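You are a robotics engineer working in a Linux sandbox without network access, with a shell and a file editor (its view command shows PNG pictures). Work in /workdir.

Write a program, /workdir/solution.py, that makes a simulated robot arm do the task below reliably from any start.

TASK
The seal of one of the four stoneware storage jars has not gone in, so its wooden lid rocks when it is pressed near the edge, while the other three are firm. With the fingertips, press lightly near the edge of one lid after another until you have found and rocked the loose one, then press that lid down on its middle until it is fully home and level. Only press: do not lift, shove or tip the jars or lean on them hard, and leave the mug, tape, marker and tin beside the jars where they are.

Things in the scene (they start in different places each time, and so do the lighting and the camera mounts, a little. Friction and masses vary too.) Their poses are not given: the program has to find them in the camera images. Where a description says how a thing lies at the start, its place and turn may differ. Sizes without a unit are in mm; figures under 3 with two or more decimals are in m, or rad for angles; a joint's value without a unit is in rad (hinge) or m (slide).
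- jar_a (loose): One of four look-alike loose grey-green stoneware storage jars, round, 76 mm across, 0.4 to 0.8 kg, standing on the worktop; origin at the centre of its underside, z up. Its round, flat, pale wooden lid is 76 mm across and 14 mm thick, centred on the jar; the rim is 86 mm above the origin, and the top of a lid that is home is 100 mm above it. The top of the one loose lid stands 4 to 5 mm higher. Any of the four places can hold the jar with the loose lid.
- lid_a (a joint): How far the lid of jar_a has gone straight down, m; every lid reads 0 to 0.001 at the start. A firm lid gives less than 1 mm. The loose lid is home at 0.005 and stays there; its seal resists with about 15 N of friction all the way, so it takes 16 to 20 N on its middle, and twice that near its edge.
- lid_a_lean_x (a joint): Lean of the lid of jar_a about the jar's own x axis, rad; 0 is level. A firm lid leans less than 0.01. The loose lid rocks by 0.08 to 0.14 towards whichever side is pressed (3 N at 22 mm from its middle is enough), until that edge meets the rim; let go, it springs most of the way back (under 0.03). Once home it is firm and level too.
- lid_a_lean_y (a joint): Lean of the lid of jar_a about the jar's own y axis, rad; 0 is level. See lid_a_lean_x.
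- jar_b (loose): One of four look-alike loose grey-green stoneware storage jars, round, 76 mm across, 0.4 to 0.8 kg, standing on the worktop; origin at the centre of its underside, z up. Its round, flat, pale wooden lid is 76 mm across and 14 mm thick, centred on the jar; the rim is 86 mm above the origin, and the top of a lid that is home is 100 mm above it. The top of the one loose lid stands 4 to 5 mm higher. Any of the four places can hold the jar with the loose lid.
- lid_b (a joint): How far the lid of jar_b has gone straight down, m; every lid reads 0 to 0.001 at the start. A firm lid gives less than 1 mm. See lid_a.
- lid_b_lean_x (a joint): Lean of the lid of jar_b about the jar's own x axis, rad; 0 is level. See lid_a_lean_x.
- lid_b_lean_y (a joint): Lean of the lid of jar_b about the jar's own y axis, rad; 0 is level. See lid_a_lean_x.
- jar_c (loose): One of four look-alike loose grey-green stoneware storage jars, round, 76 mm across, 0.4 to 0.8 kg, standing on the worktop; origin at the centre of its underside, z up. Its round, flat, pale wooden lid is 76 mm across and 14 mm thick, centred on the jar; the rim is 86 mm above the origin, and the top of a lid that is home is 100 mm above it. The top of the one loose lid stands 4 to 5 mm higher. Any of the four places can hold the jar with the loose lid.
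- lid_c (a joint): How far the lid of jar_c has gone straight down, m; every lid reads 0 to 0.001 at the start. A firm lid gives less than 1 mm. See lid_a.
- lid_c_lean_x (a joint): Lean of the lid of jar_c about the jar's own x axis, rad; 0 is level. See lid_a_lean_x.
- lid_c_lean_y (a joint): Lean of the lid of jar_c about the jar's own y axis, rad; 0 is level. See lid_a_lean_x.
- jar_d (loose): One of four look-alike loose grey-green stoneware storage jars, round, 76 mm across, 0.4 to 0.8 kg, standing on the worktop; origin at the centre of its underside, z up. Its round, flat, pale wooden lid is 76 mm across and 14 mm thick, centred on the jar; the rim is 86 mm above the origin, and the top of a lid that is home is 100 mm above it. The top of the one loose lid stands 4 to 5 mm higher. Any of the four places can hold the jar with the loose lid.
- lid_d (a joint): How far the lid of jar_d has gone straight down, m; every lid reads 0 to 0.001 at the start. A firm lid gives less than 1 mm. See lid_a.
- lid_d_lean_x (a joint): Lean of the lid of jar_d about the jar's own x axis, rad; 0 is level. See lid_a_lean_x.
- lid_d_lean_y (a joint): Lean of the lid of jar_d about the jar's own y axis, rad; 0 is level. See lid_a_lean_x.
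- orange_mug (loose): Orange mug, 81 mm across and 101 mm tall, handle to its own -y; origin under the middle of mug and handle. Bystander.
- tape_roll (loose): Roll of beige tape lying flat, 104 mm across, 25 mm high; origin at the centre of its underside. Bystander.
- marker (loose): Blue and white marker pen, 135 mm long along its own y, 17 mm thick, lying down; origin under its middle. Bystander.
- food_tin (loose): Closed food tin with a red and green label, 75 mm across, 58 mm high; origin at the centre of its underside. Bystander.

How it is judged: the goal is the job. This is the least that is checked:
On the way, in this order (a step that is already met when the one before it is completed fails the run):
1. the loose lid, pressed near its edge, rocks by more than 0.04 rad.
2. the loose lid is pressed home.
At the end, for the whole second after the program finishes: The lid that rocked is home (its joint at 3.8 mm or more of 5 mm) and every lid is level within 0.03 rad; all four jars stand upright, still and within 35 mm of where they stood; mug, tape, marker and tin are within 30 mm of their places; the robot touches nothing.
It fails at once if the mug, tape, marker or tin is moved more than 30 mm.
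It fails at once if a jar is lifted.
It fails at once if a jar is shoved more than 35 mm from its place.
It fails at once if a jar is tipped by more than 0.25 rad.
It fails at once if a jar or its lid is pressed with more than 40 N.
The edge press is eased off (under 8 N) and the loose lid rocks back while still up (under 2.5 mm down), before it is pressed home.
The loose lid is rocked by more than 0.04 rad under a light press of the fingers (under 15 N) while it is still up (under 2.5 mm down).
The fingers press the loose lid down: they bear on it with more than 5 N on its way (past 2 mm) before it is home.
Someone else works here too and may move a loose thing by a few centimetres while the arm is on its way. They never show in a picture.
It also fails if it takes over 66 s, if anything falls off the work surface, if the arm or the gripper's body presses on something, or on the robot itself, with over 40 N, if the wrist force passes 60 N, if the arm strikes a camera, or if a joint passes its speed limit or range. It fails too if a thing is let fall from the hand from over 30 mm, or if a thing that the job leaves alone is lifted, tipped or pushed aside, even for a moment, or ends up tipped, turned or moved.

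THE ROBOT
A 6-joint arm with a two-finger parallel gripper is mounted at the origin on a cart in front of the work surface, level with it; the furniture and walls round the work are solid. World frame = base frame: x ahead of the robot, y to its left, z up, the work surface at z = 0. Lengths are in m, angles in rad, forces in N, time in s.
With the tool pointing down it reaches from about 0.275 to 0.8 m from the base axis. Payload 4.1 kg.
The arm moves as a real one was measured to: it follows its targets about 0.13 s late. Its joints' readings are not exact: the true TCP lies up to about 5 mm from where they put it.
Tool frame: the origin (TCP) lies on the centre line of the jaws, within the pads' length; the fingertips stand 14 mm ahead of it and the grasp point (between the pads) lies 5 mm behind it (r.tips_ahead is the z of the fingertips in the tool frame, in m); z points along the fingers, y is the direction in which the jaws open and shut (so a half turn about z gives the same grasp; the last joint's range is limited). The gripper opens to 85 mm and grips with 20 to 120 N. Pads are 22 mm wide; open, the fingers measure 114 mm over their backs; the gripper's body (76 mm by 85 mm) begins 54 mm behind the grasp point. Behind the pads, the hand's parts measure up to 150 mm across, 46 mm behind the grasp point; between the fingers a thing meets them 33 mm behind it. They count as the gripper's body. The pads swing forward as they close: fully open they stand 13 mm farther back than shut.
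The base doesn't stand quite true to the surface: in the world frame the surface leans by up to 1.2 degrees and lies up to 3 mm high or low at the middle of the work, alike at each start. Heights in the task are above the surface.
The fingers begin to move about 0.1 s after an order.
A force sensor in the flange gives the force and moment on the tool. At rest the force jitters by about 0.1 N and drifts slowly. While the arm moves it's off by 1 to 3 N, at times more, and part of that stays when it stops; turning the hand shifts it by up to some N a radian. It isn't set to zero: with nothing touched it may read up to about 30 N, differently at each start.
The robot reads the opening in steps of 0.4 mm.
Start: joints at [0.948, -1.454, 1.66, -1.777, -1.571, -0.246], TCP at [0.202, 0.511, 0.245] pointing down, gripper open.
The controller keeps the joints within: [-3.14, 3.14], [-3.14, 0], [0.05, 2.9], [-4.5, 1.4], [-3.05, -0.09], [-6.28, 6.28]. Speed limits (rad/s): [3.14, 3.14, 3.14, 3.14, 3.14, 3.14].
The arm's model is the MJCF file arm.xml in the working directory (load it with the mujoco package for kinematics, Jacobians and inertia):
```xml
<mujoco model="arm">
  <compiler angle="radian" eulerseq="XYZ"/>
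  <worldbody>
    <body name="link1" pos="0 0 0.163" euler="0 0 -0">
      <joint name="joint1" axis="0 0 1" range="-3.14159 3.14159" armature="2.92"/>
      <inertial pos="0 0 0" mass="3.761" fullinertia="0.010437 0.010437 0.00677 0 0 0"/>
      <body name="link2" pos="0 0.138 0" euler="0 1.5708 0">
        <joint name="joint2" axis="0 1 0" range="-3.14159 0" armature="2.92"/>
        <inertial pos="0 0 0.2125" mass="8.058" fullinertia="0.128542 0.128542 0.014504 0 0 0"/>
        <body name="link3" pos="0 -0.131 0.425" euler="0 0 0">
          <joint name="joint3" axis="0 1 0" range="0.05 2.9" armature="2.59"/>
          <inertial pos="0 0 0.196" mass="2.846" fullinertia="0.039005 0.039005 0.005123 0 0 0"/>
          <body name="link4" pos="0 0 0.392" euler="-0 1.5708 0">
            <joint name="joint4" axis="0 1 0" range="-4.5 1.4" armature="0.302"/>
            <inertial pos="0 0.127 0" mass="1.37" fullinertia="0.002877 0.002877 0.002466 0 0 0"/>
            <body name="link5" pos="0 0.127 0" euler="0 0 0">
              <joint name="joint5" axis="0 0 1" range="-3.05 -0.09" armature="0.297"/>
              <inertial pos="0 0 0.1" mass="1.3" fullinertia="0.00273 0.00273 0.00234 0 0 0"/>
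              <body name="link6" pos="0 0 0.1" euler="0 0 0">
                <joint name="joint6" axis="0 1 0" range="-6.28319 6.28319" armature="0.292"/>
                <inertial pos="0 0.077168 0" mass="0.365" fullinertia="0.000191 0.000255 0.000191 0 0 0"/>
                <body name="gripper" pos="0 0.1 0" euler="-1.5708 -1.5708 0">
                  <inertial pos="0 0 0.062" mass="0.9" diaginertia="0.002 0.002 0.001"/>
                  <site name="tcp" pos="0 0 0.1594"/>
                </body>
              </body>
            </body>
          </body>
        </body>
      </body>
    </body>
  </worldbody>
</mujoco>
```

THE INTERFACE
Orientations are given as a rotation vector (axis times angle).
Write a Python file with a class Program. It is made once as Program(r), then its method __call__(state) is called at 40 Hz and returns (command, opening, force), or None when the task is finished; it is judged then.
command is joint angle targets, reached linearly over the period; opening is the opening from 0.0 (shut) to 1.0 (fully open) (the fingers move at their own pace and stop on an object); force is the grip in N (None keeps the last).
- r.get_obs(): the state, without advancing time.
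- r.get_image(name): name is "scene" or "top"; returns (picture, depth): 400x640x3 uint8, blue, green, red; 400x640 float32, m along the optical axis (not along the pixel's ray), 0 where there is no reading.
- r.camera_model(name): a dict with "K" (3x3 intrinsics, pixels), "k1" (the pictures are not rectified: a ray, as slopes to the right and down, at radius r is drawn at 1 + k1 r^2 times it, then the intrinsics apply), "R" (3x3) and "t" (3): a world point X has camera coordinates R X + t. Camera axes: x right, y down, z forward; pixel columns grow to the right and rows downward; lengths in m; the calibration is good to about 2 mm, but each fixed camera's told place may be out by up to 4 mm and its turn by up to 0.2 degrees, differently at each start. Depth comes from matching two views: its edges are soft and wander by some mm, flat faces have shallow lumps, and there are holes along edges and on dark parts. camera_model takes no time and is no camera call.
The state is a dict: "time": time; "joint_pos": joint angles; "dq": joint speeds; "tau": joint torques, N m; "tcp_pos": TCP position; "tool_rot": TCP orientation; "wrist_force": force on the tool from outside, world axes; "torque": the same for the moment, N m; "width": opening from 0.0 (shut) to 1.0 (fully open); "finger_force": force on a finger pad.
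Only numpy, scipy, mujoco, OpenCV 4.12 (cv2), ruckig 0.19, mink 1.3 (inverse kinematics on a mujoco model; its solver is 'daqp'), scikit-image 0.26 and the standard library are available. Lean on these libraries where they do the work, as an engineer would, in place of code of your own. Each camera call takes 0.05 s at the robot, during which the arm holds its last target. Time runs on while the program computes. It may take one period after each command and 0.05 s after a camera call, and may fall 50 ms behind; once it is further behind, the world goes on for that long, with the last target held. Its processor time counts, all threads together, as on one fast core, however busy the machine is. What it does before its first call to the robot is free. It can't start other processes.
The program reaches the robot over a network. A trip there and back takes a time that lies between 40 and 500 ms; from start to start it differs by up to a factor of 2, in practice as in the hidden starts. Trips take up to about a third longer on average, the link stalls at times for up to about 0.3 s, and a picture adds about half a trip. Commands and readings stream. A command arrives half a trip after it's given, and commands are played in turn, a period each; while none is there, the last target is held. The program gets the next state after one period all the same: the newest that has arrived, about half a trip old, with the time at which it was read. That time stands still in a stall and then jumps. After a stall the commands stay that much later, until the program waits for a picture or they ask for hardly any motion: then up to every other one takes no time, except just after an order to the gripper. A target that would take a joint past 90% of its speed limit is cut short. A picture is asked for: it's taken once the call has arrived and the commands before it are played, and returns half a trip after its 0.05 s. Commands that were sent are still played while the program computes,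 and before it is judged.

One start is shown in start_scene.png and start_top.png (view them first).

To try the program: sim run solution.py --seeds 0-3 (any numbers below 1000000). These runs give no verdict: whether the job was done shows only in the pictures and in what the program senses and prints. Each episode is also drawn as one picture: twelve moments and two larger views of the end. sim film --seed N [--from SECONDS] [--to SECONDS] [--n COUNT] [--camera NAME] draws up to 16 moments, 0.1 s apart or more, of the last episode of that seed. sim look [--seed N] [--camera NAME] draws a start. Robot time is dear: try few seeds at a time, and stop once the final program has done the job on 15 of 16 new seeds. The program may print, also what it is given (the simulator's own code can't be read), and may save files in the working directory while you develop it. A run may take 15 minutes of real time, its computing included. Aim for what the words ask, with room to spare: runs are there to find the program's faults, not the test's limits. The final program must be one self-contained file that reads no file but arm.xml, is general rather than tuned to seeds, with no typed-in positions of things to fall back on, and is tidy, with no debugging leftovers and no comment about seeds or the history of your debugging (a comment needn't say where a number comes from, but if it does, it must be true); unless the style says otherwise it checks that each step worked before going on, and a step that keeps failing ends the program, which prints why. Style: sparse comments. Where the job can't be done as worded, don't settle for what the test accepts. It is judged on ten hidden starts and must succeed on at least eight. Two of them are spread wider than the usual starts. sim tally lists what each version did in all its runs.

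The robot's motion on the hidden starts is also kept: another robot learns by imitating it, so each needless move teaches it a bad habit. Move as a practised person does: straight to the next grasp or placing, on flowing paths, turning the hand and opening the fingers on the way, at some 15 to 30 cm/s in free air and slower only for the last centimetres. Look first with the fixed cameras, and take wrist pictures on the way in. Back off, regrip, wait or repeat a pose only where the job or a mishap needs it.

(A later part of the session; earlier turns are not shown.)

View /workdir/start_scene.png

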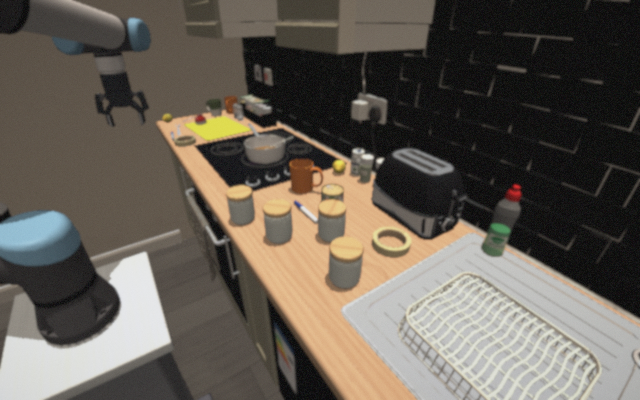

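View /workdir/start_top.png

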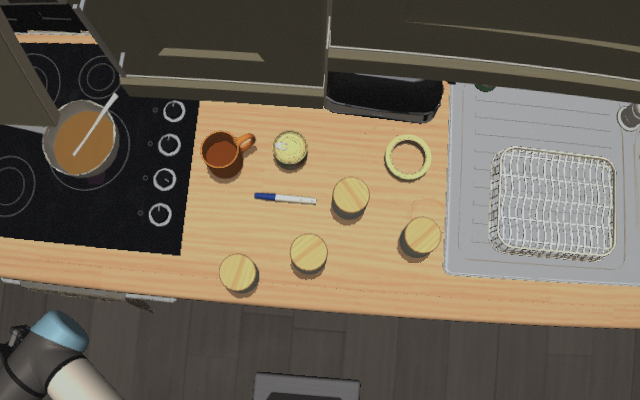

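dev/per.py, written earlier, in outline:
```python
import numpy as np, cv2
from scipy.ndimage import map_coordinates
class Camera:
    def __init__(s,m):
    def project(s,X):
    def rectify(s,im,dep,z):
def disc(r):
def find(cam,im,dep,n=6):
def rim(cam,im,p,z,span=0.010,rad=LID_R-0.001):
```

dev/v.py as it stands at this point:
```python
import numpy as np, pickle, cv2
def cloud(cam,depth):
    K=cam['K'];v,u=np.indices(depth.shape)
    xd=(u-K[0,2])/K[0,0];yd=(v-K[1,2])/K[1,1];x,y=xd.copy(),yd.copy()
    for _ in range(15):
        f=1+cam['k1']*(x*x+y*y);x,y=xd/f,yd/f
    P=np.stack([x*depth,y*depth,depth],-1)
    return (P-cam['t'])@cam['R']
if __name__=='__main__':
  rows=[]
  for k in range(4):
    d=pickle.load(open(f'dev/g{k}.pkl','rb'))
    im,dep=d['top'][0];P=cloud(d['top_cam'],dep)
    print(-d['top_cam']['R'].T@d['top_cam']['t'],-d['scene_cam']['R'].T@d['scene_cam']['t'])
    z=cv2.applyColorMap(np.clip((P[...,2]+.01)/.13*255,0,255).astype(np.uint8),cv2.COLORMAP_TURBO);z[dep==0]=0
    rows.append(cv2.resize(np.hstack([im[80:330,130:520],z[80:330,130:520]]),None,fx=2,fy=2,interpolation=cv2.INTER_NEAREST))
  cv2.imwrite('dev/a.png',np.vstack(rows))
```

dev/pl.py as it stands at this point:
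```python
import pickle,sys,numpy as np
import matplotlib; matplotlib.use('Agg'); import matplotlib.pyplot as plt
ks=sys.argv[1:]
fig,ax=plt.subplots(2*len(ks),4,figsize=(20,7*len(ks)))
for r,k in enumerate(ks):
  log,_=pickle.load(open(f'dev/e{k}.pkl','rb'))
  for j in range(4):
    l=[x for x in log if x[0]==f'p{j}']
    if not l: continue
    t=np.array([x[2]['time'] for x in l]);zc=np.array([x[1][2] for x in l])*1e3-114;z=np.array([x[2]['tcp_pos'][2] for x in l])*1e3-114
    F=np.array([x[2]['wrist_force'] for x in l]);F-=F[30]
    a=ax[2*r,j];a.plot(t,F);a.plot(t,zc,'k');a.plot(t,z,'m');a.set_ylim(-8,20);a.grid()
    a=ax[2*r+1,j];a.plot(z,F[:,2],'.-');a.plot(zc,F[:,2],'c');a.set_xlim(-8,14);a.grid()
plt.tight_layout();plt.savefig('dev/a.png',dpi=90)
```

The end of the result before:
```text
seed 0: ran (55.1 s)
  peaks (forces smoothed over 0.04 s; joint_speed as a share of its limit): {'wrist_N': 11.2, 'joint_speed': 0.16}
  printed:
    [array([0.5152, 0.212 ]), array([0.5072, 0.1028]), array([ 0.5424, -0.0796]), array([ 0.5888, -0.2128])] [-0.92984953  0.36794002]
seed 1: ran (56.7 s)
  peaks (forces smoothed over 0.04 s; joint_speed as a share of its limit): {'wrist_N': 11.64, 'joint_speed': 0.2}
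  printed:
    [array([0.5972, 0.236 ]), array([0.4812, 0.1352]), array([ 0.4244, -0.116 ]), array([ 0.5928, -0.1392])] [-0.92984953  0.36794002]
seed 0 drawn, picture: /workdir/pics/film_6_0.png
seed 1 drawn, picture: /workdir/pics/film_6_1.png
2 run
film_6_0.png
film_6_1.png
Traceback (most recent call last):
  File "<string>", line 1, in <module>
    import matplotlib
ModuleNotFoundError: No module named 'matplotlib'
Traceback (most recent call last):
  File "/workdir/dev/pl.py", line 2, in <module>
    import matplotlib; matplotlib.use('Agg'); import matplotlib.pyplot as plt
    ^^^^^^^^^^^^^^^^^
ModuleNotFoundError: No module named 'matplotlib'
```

```bash
cd /workdir; cat > dev/plot.py <<'E'
import numpy as np, cv2
def panel(series,xl,yl,W=480,H=340,xs=1,ys=2,title=''):
    im=np.full((H,W,3),255,np.uint8)
    f=lambda x,y:np.stack([(np.asarray(x)-xl[0])/(xl[1]-xl[0])*W,H-(np.asarray(y)-yl[0])/(yl[1]-yl[0])*H],-1).astype(np.int32)
    for x in np.arange(np.ceil(xl[0]/xs)*xs,xl[1],xs):
        p=f([x,x],yl);cv2.polylines(im,[p],0,(225,)*3);cv2.putText(im,'%g'%x,(p[0,0],H-3),0,.33,(0,0,0))
    for y in np.arange(np.ceil(yl[0]/ys)*ys,yl[1],ys):
        p=f(xl,[y,y]);cv2.polylines(im,[p],0,(225,)*3 if y else (150,)*3);cv2.putText(im,'%g'%y,(2,p[0,1]),0,.33,(0,0,0))
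    for x,y,c in series: cv2.polylines(im,[f(x,y)],0,c,1,cv2.LINE_AA)
    cv2.putText(im,title,(40,15),0,.5,(0,0,0));cv2.rectangle(im,(0,0),(W-1,H-1),(0,0,0))
    return im
E
cat > dev/pl.py <<'E'
import pickle,sys,numpy as np,cv2
from plot import panel
rows=[]
for k in sys.argv[1:]:
  log,_=pickle.load(open(f'dev/e{k}.pkl','rb'));A=[];B=[]
  for j in range(4):
    l=[x for x in log if x[0]==f'p{j}']
    t=np.array([x[2]['time'] for x in l]);zc=np.array([x[1][2] for x in l])*1e3-114;z=np.array([x[2]['tcp_pos'][2] for x in l])*1e3-114
    F=np.array([x[2]['wrist_force'] for x in l]);F-=F[35]
    A.append(panel([(t,F[:,0],(200,200,0)),(t,F[:,1],(0,200,0)),(t,F[:,2],(0,0,255)),(t,zc,(0,0,0)),(t,z,(255,0,255))],(t[0],t[-1]),(-8,16)))
    B.append(panel([(z,F[:,2],(0,0,255)),(zc,F[:,2],(255,150,0))],(-8,14),(-3,14)))
  rows+=[np.hstack(A),np.hstack(B)]
cv2.imwrite('dev/a.png',np.vstack(rows))
E
python3 dev/pl.py 0 1
```

View /workdir/dev/a.png

View /workdir/pics/film_6_0.png

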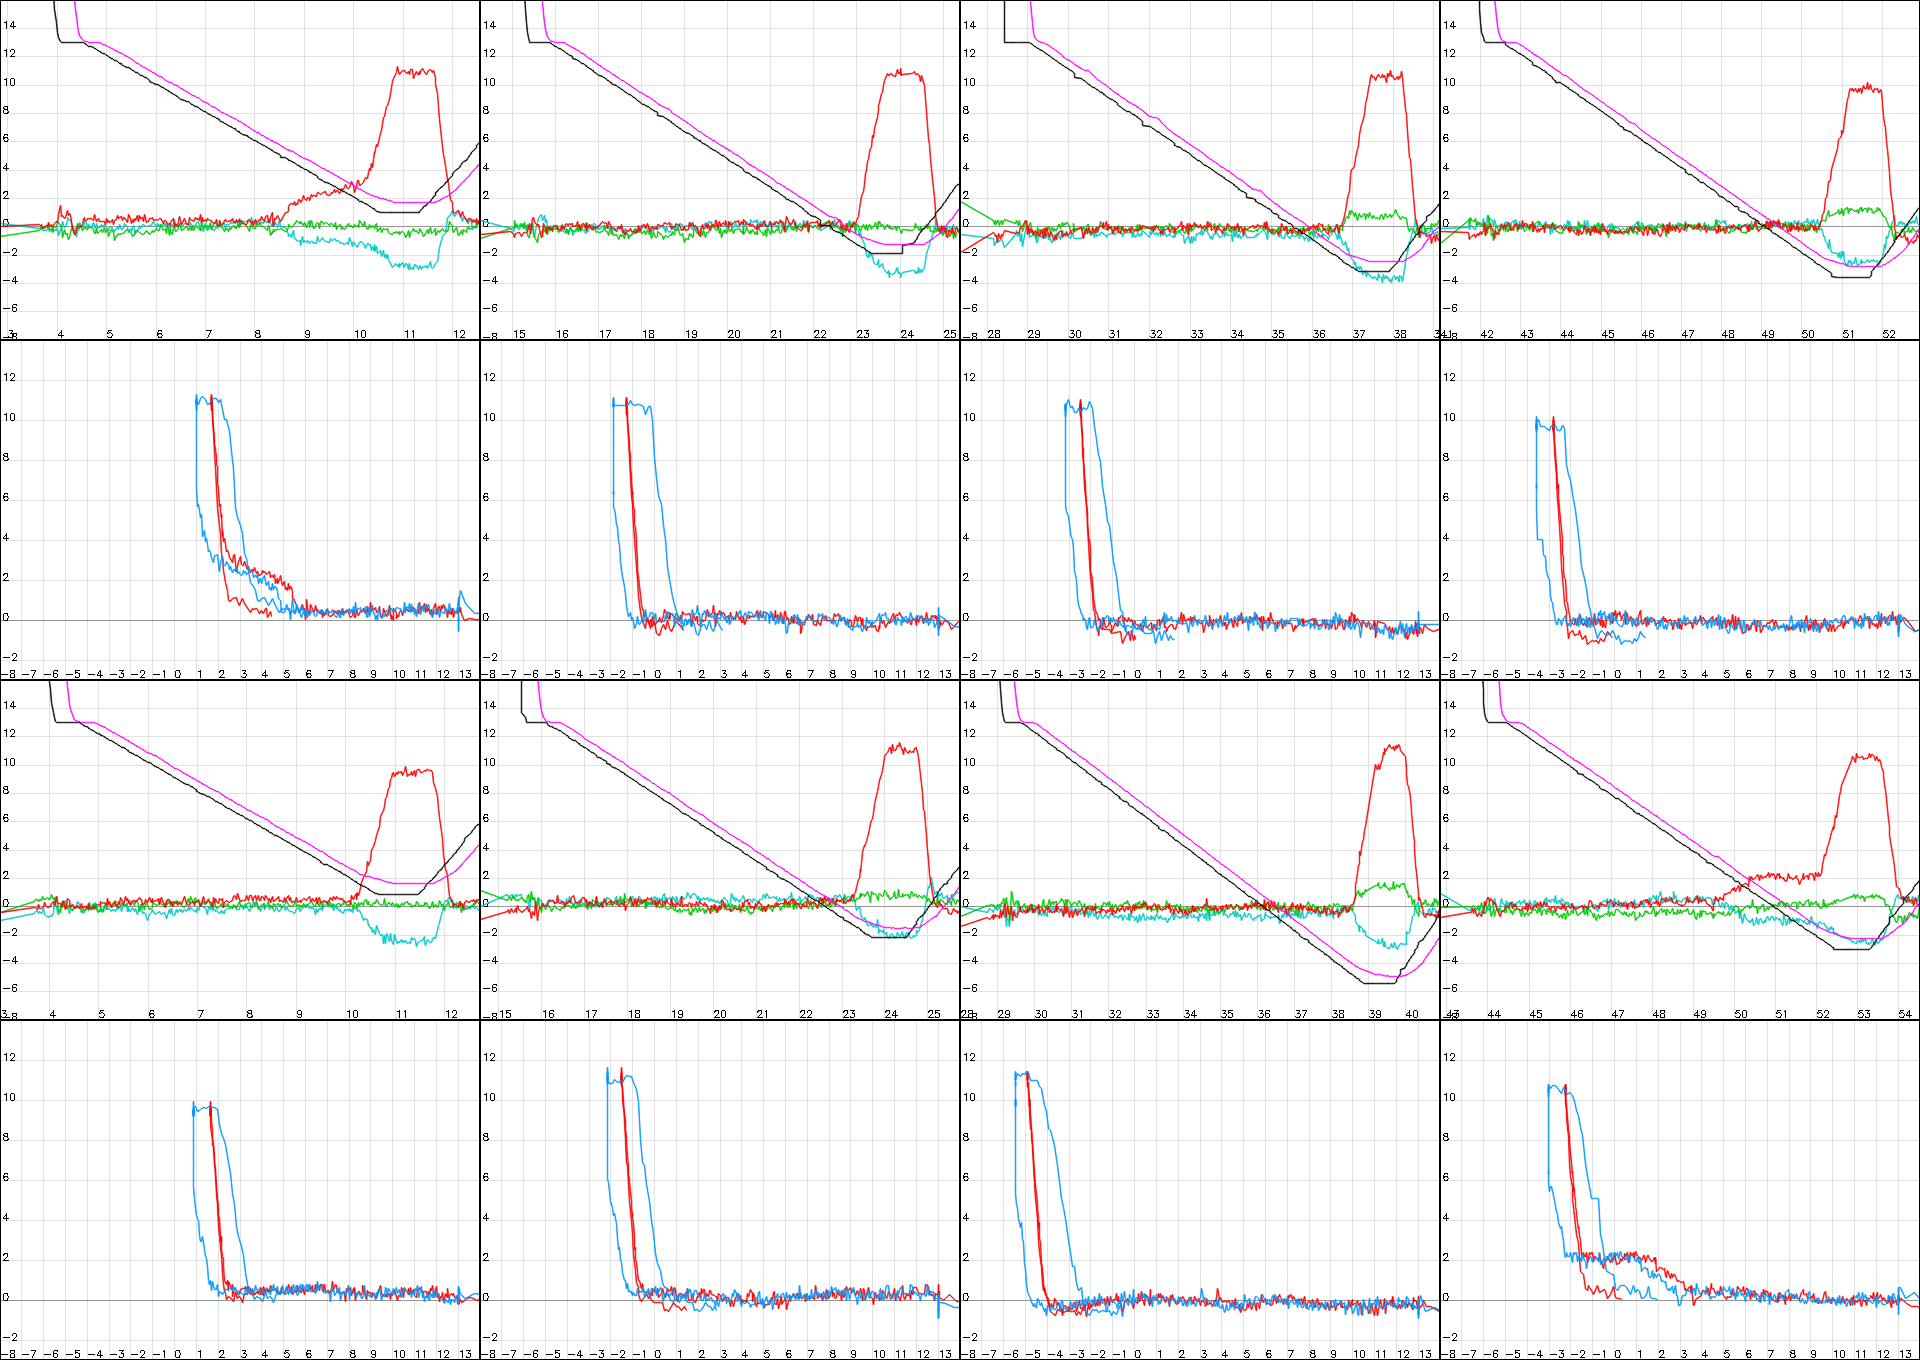

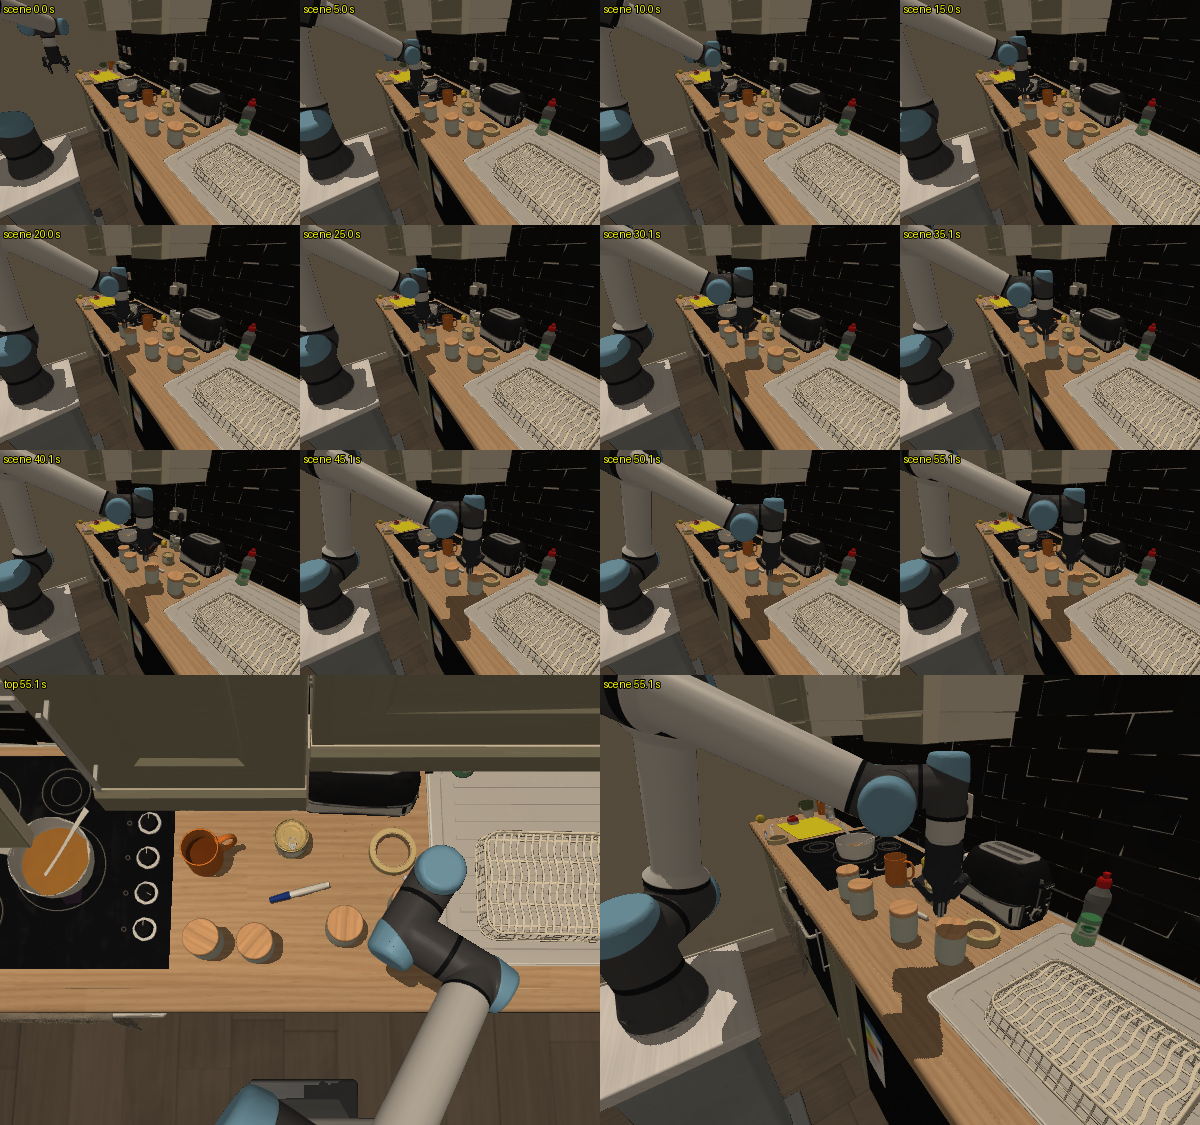

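```bash
cd /workdir; cat > dev/v3.py <<'E'
import pickle,numpy as np,cv2
from per import *
from v import cloud
rows=[]
for k in (0,1):
    log,pics=pickle.load(open(f'dev/e{k}.pkl','rb'))
    A=[];B=[];C=[]
    for n,m,im,dep,p in pics[2:]:
        if n!='scene':continue
        cam=Camera(m);u,v=cam.project(p+[.028,-.011,-.03])[0].astype(int)
        A.append(cv2.resize(im[v-35:v+35,u-40:u+40],None,fx=6,fy=6,interpolation=cv2.INTER_CUBIC))
        P=cloud(m,dep);z=cv2.applyColorMap(np.clip((P[...,2]-.04)/.13*255,0,255).astype(np.uint8),cv2.COLORMAP_TURBO);z[dep==0]=0
        B.append(cv2.resize(z[v-35:v+35,u-40:u+40],None,fx=6,fy=6,interpolation=cv2.INTER_NEAREST))
    rows+=[np.hstack(A),np.hstack(B)]
    for n,m,im,dep,p in pics[:2]:
        P=cloud(m,dep)[dep>0]
        for y in (-.3,-.15,0,.15,.3,.45):
            Q=P[(abs(P[:,1]-y)<.075)&(P[:,2]>.3)&(P[:,0]>.4)&(P[:,2]<.8)]
            if len(Q)>10: print(n,y,np.percentile(Q[:,0],1).round(3),np.percentile(Q[Q[:,0]<.85,2],1).round(3) if (Q[:,0]<.85).any() else None)
cv2.imwrite('dev/a.png',np.vstack(rows))
E
python3 dev/v3.py
```

View /workdir/dev/a.png

```text
top -0.3 0.642 0.61
top -0.15 0.644 0.588
top 0 0.644 0.475
top 0.15 0.646 0.47
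top 0.3 0.53 0.476
top 0.45 0.532 0.318
scene -0.3 0.966 None
scene -0.15 0.965 None
scene 0 0.643 0.467
scene 0.15 0.64 0.464
scene 0.3 0.643 0.456
scene 0.45 0.716 0.467
top -0.3 0.641 0.592
top -0.15 0.639 0.584
top 0 0.639 0.474
top 0.15 0.642 0.456
top 0.3 0.523 0.434
top 0.45 0.608 0.326
scene -0.3 0.966 None
scene -0.15 0.964 None
scene 0 0.642 0.464
scene 0.15 0.641 0.463
scene 0.3 0.643 0.452
scene 0.45 0.726 0.459
```

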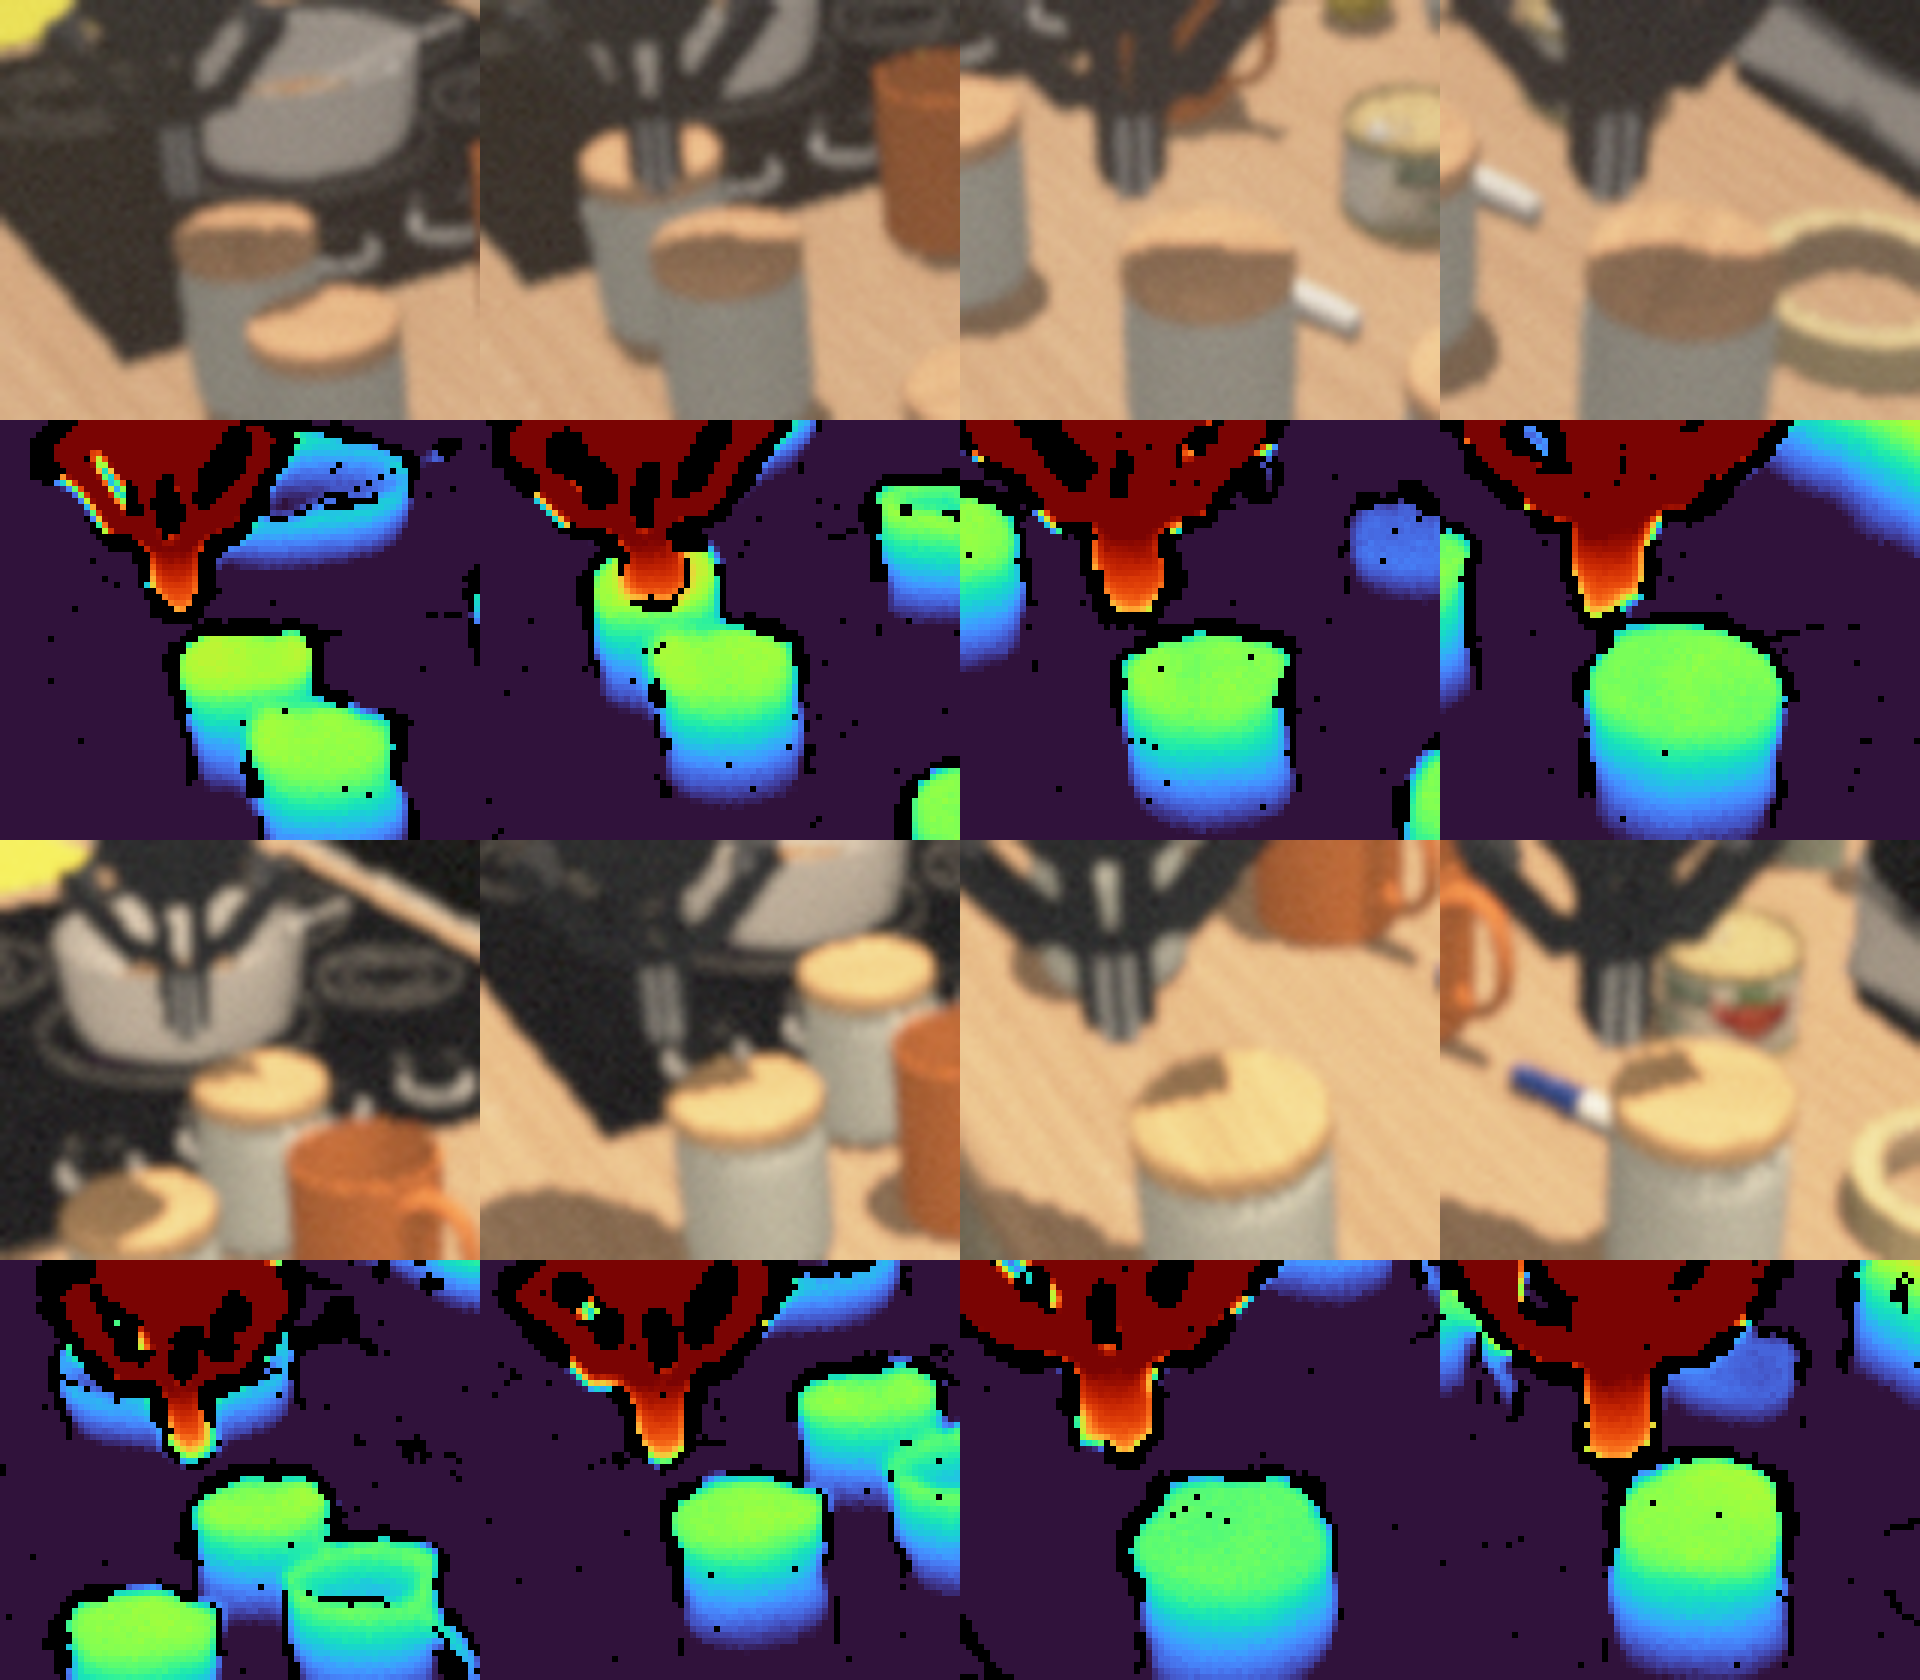

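```bash
cd /workdir; cat > dev/v4.py <<'E'
import pickle,numpy as np,cv2
from v import cloud
log,pics=pickle.load(open(f'dev/e1.pkl','rb'))
def hm(ps,mode):
    H=np.full((200,300),np.nan)
    for n,m,im,dep,p in ps:
        g=cv2.dilate(np.where(dep>0,dep,9).astype(np.float32),np.ones((3,3)))-cv2.erode(dep,np.ones((3,3)))
        P=cloud(m,dep)[(dep>0)&(g<.04)];P=P[(P[:,2]>.3)&(P[:,0]>0)&(P[:,0]<1)&(abs(P[:,1])<.75)]
        i=199-(P[:,0]/.005).astype(int);j=299-((P[:,1]+.75)/.005).astype(int)
        (np.fmin if mode else np.fmax).at(H,(i,j),P[:,2])
    c=cv2.applyColorMap(np.clip((np.nan_to_num(H)-.3)/.4*255,0,255).astype(np.uint8),cv2.COLORMAP_TURBO);c[np.isnan(H)]=255
    c=cv2.resize(c,None,fx=4,fy=4,interpolation=0)
    for x in np.arange(0,1,.1):cv2.line(c,(0,int(800-x*800)),(1200,int(800-x*800)),(128,)*3);cv2.putText(c,'%.1f'%x,(0,int(800-x*800)),0,.5,0)
    for y in np.arange(-.7,.71,.1):cv2.line(c,(int(600-y*800),0),(int(600-y*800),800),(128,)*3);cv2.putText(c,'%.1f'%y,(int(600-y*800),795),0,.5,0)
    return c
cv2.imwrite('dev/a.png',np.vstack([hm(pics[:2],1),hm(pics[-1:],0)]))
for n,m,im,dep,p in pics[2:]:
    if n=='top':
        P=cloud(m,dep)[dep>0];Q=P[np.hypot(*(P[:,:2]-p[:2]).T)<.02];Q=Q[Q[:,2]>.3];print(p,np.median(Q[:,2]))
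n,m,im,dep,p=pics[1];P=cloud(m,dep)[dep>0]
Q=P[(P[:,2]>.35)&(P[:,0]>.67)&(P[:,0]<.85)&(P[:,1]>0)&(P[:,1]<.3)];print(np.percentile(Q[:,2],[1,5,20,50]))
cv2.imwrite('dev/b.png',np.vstack([cv2.resize(pics[2][2],None,fx=2,fy=2),cv2.resize(pics[3][2],None,fx=2,fy=2)]))
E
python3 dev/v4.py
```

View /workdir/dev/a.png

View /workdir/dev/b.png

```text
[0.56930451 0.2470382  0.144     ] 0.4545884597162525
[0.45330451 0.1462382  0.144     ] 0.45278309604667333
[ 0.39650451 -0.1049618   0.144     ] 0.4536808388571649
[ 0.56490451 -0.1281618   0.144     ] 0.4531338741011065
[0.44147842 0.45052864 0.46300184 0.52098233]
```

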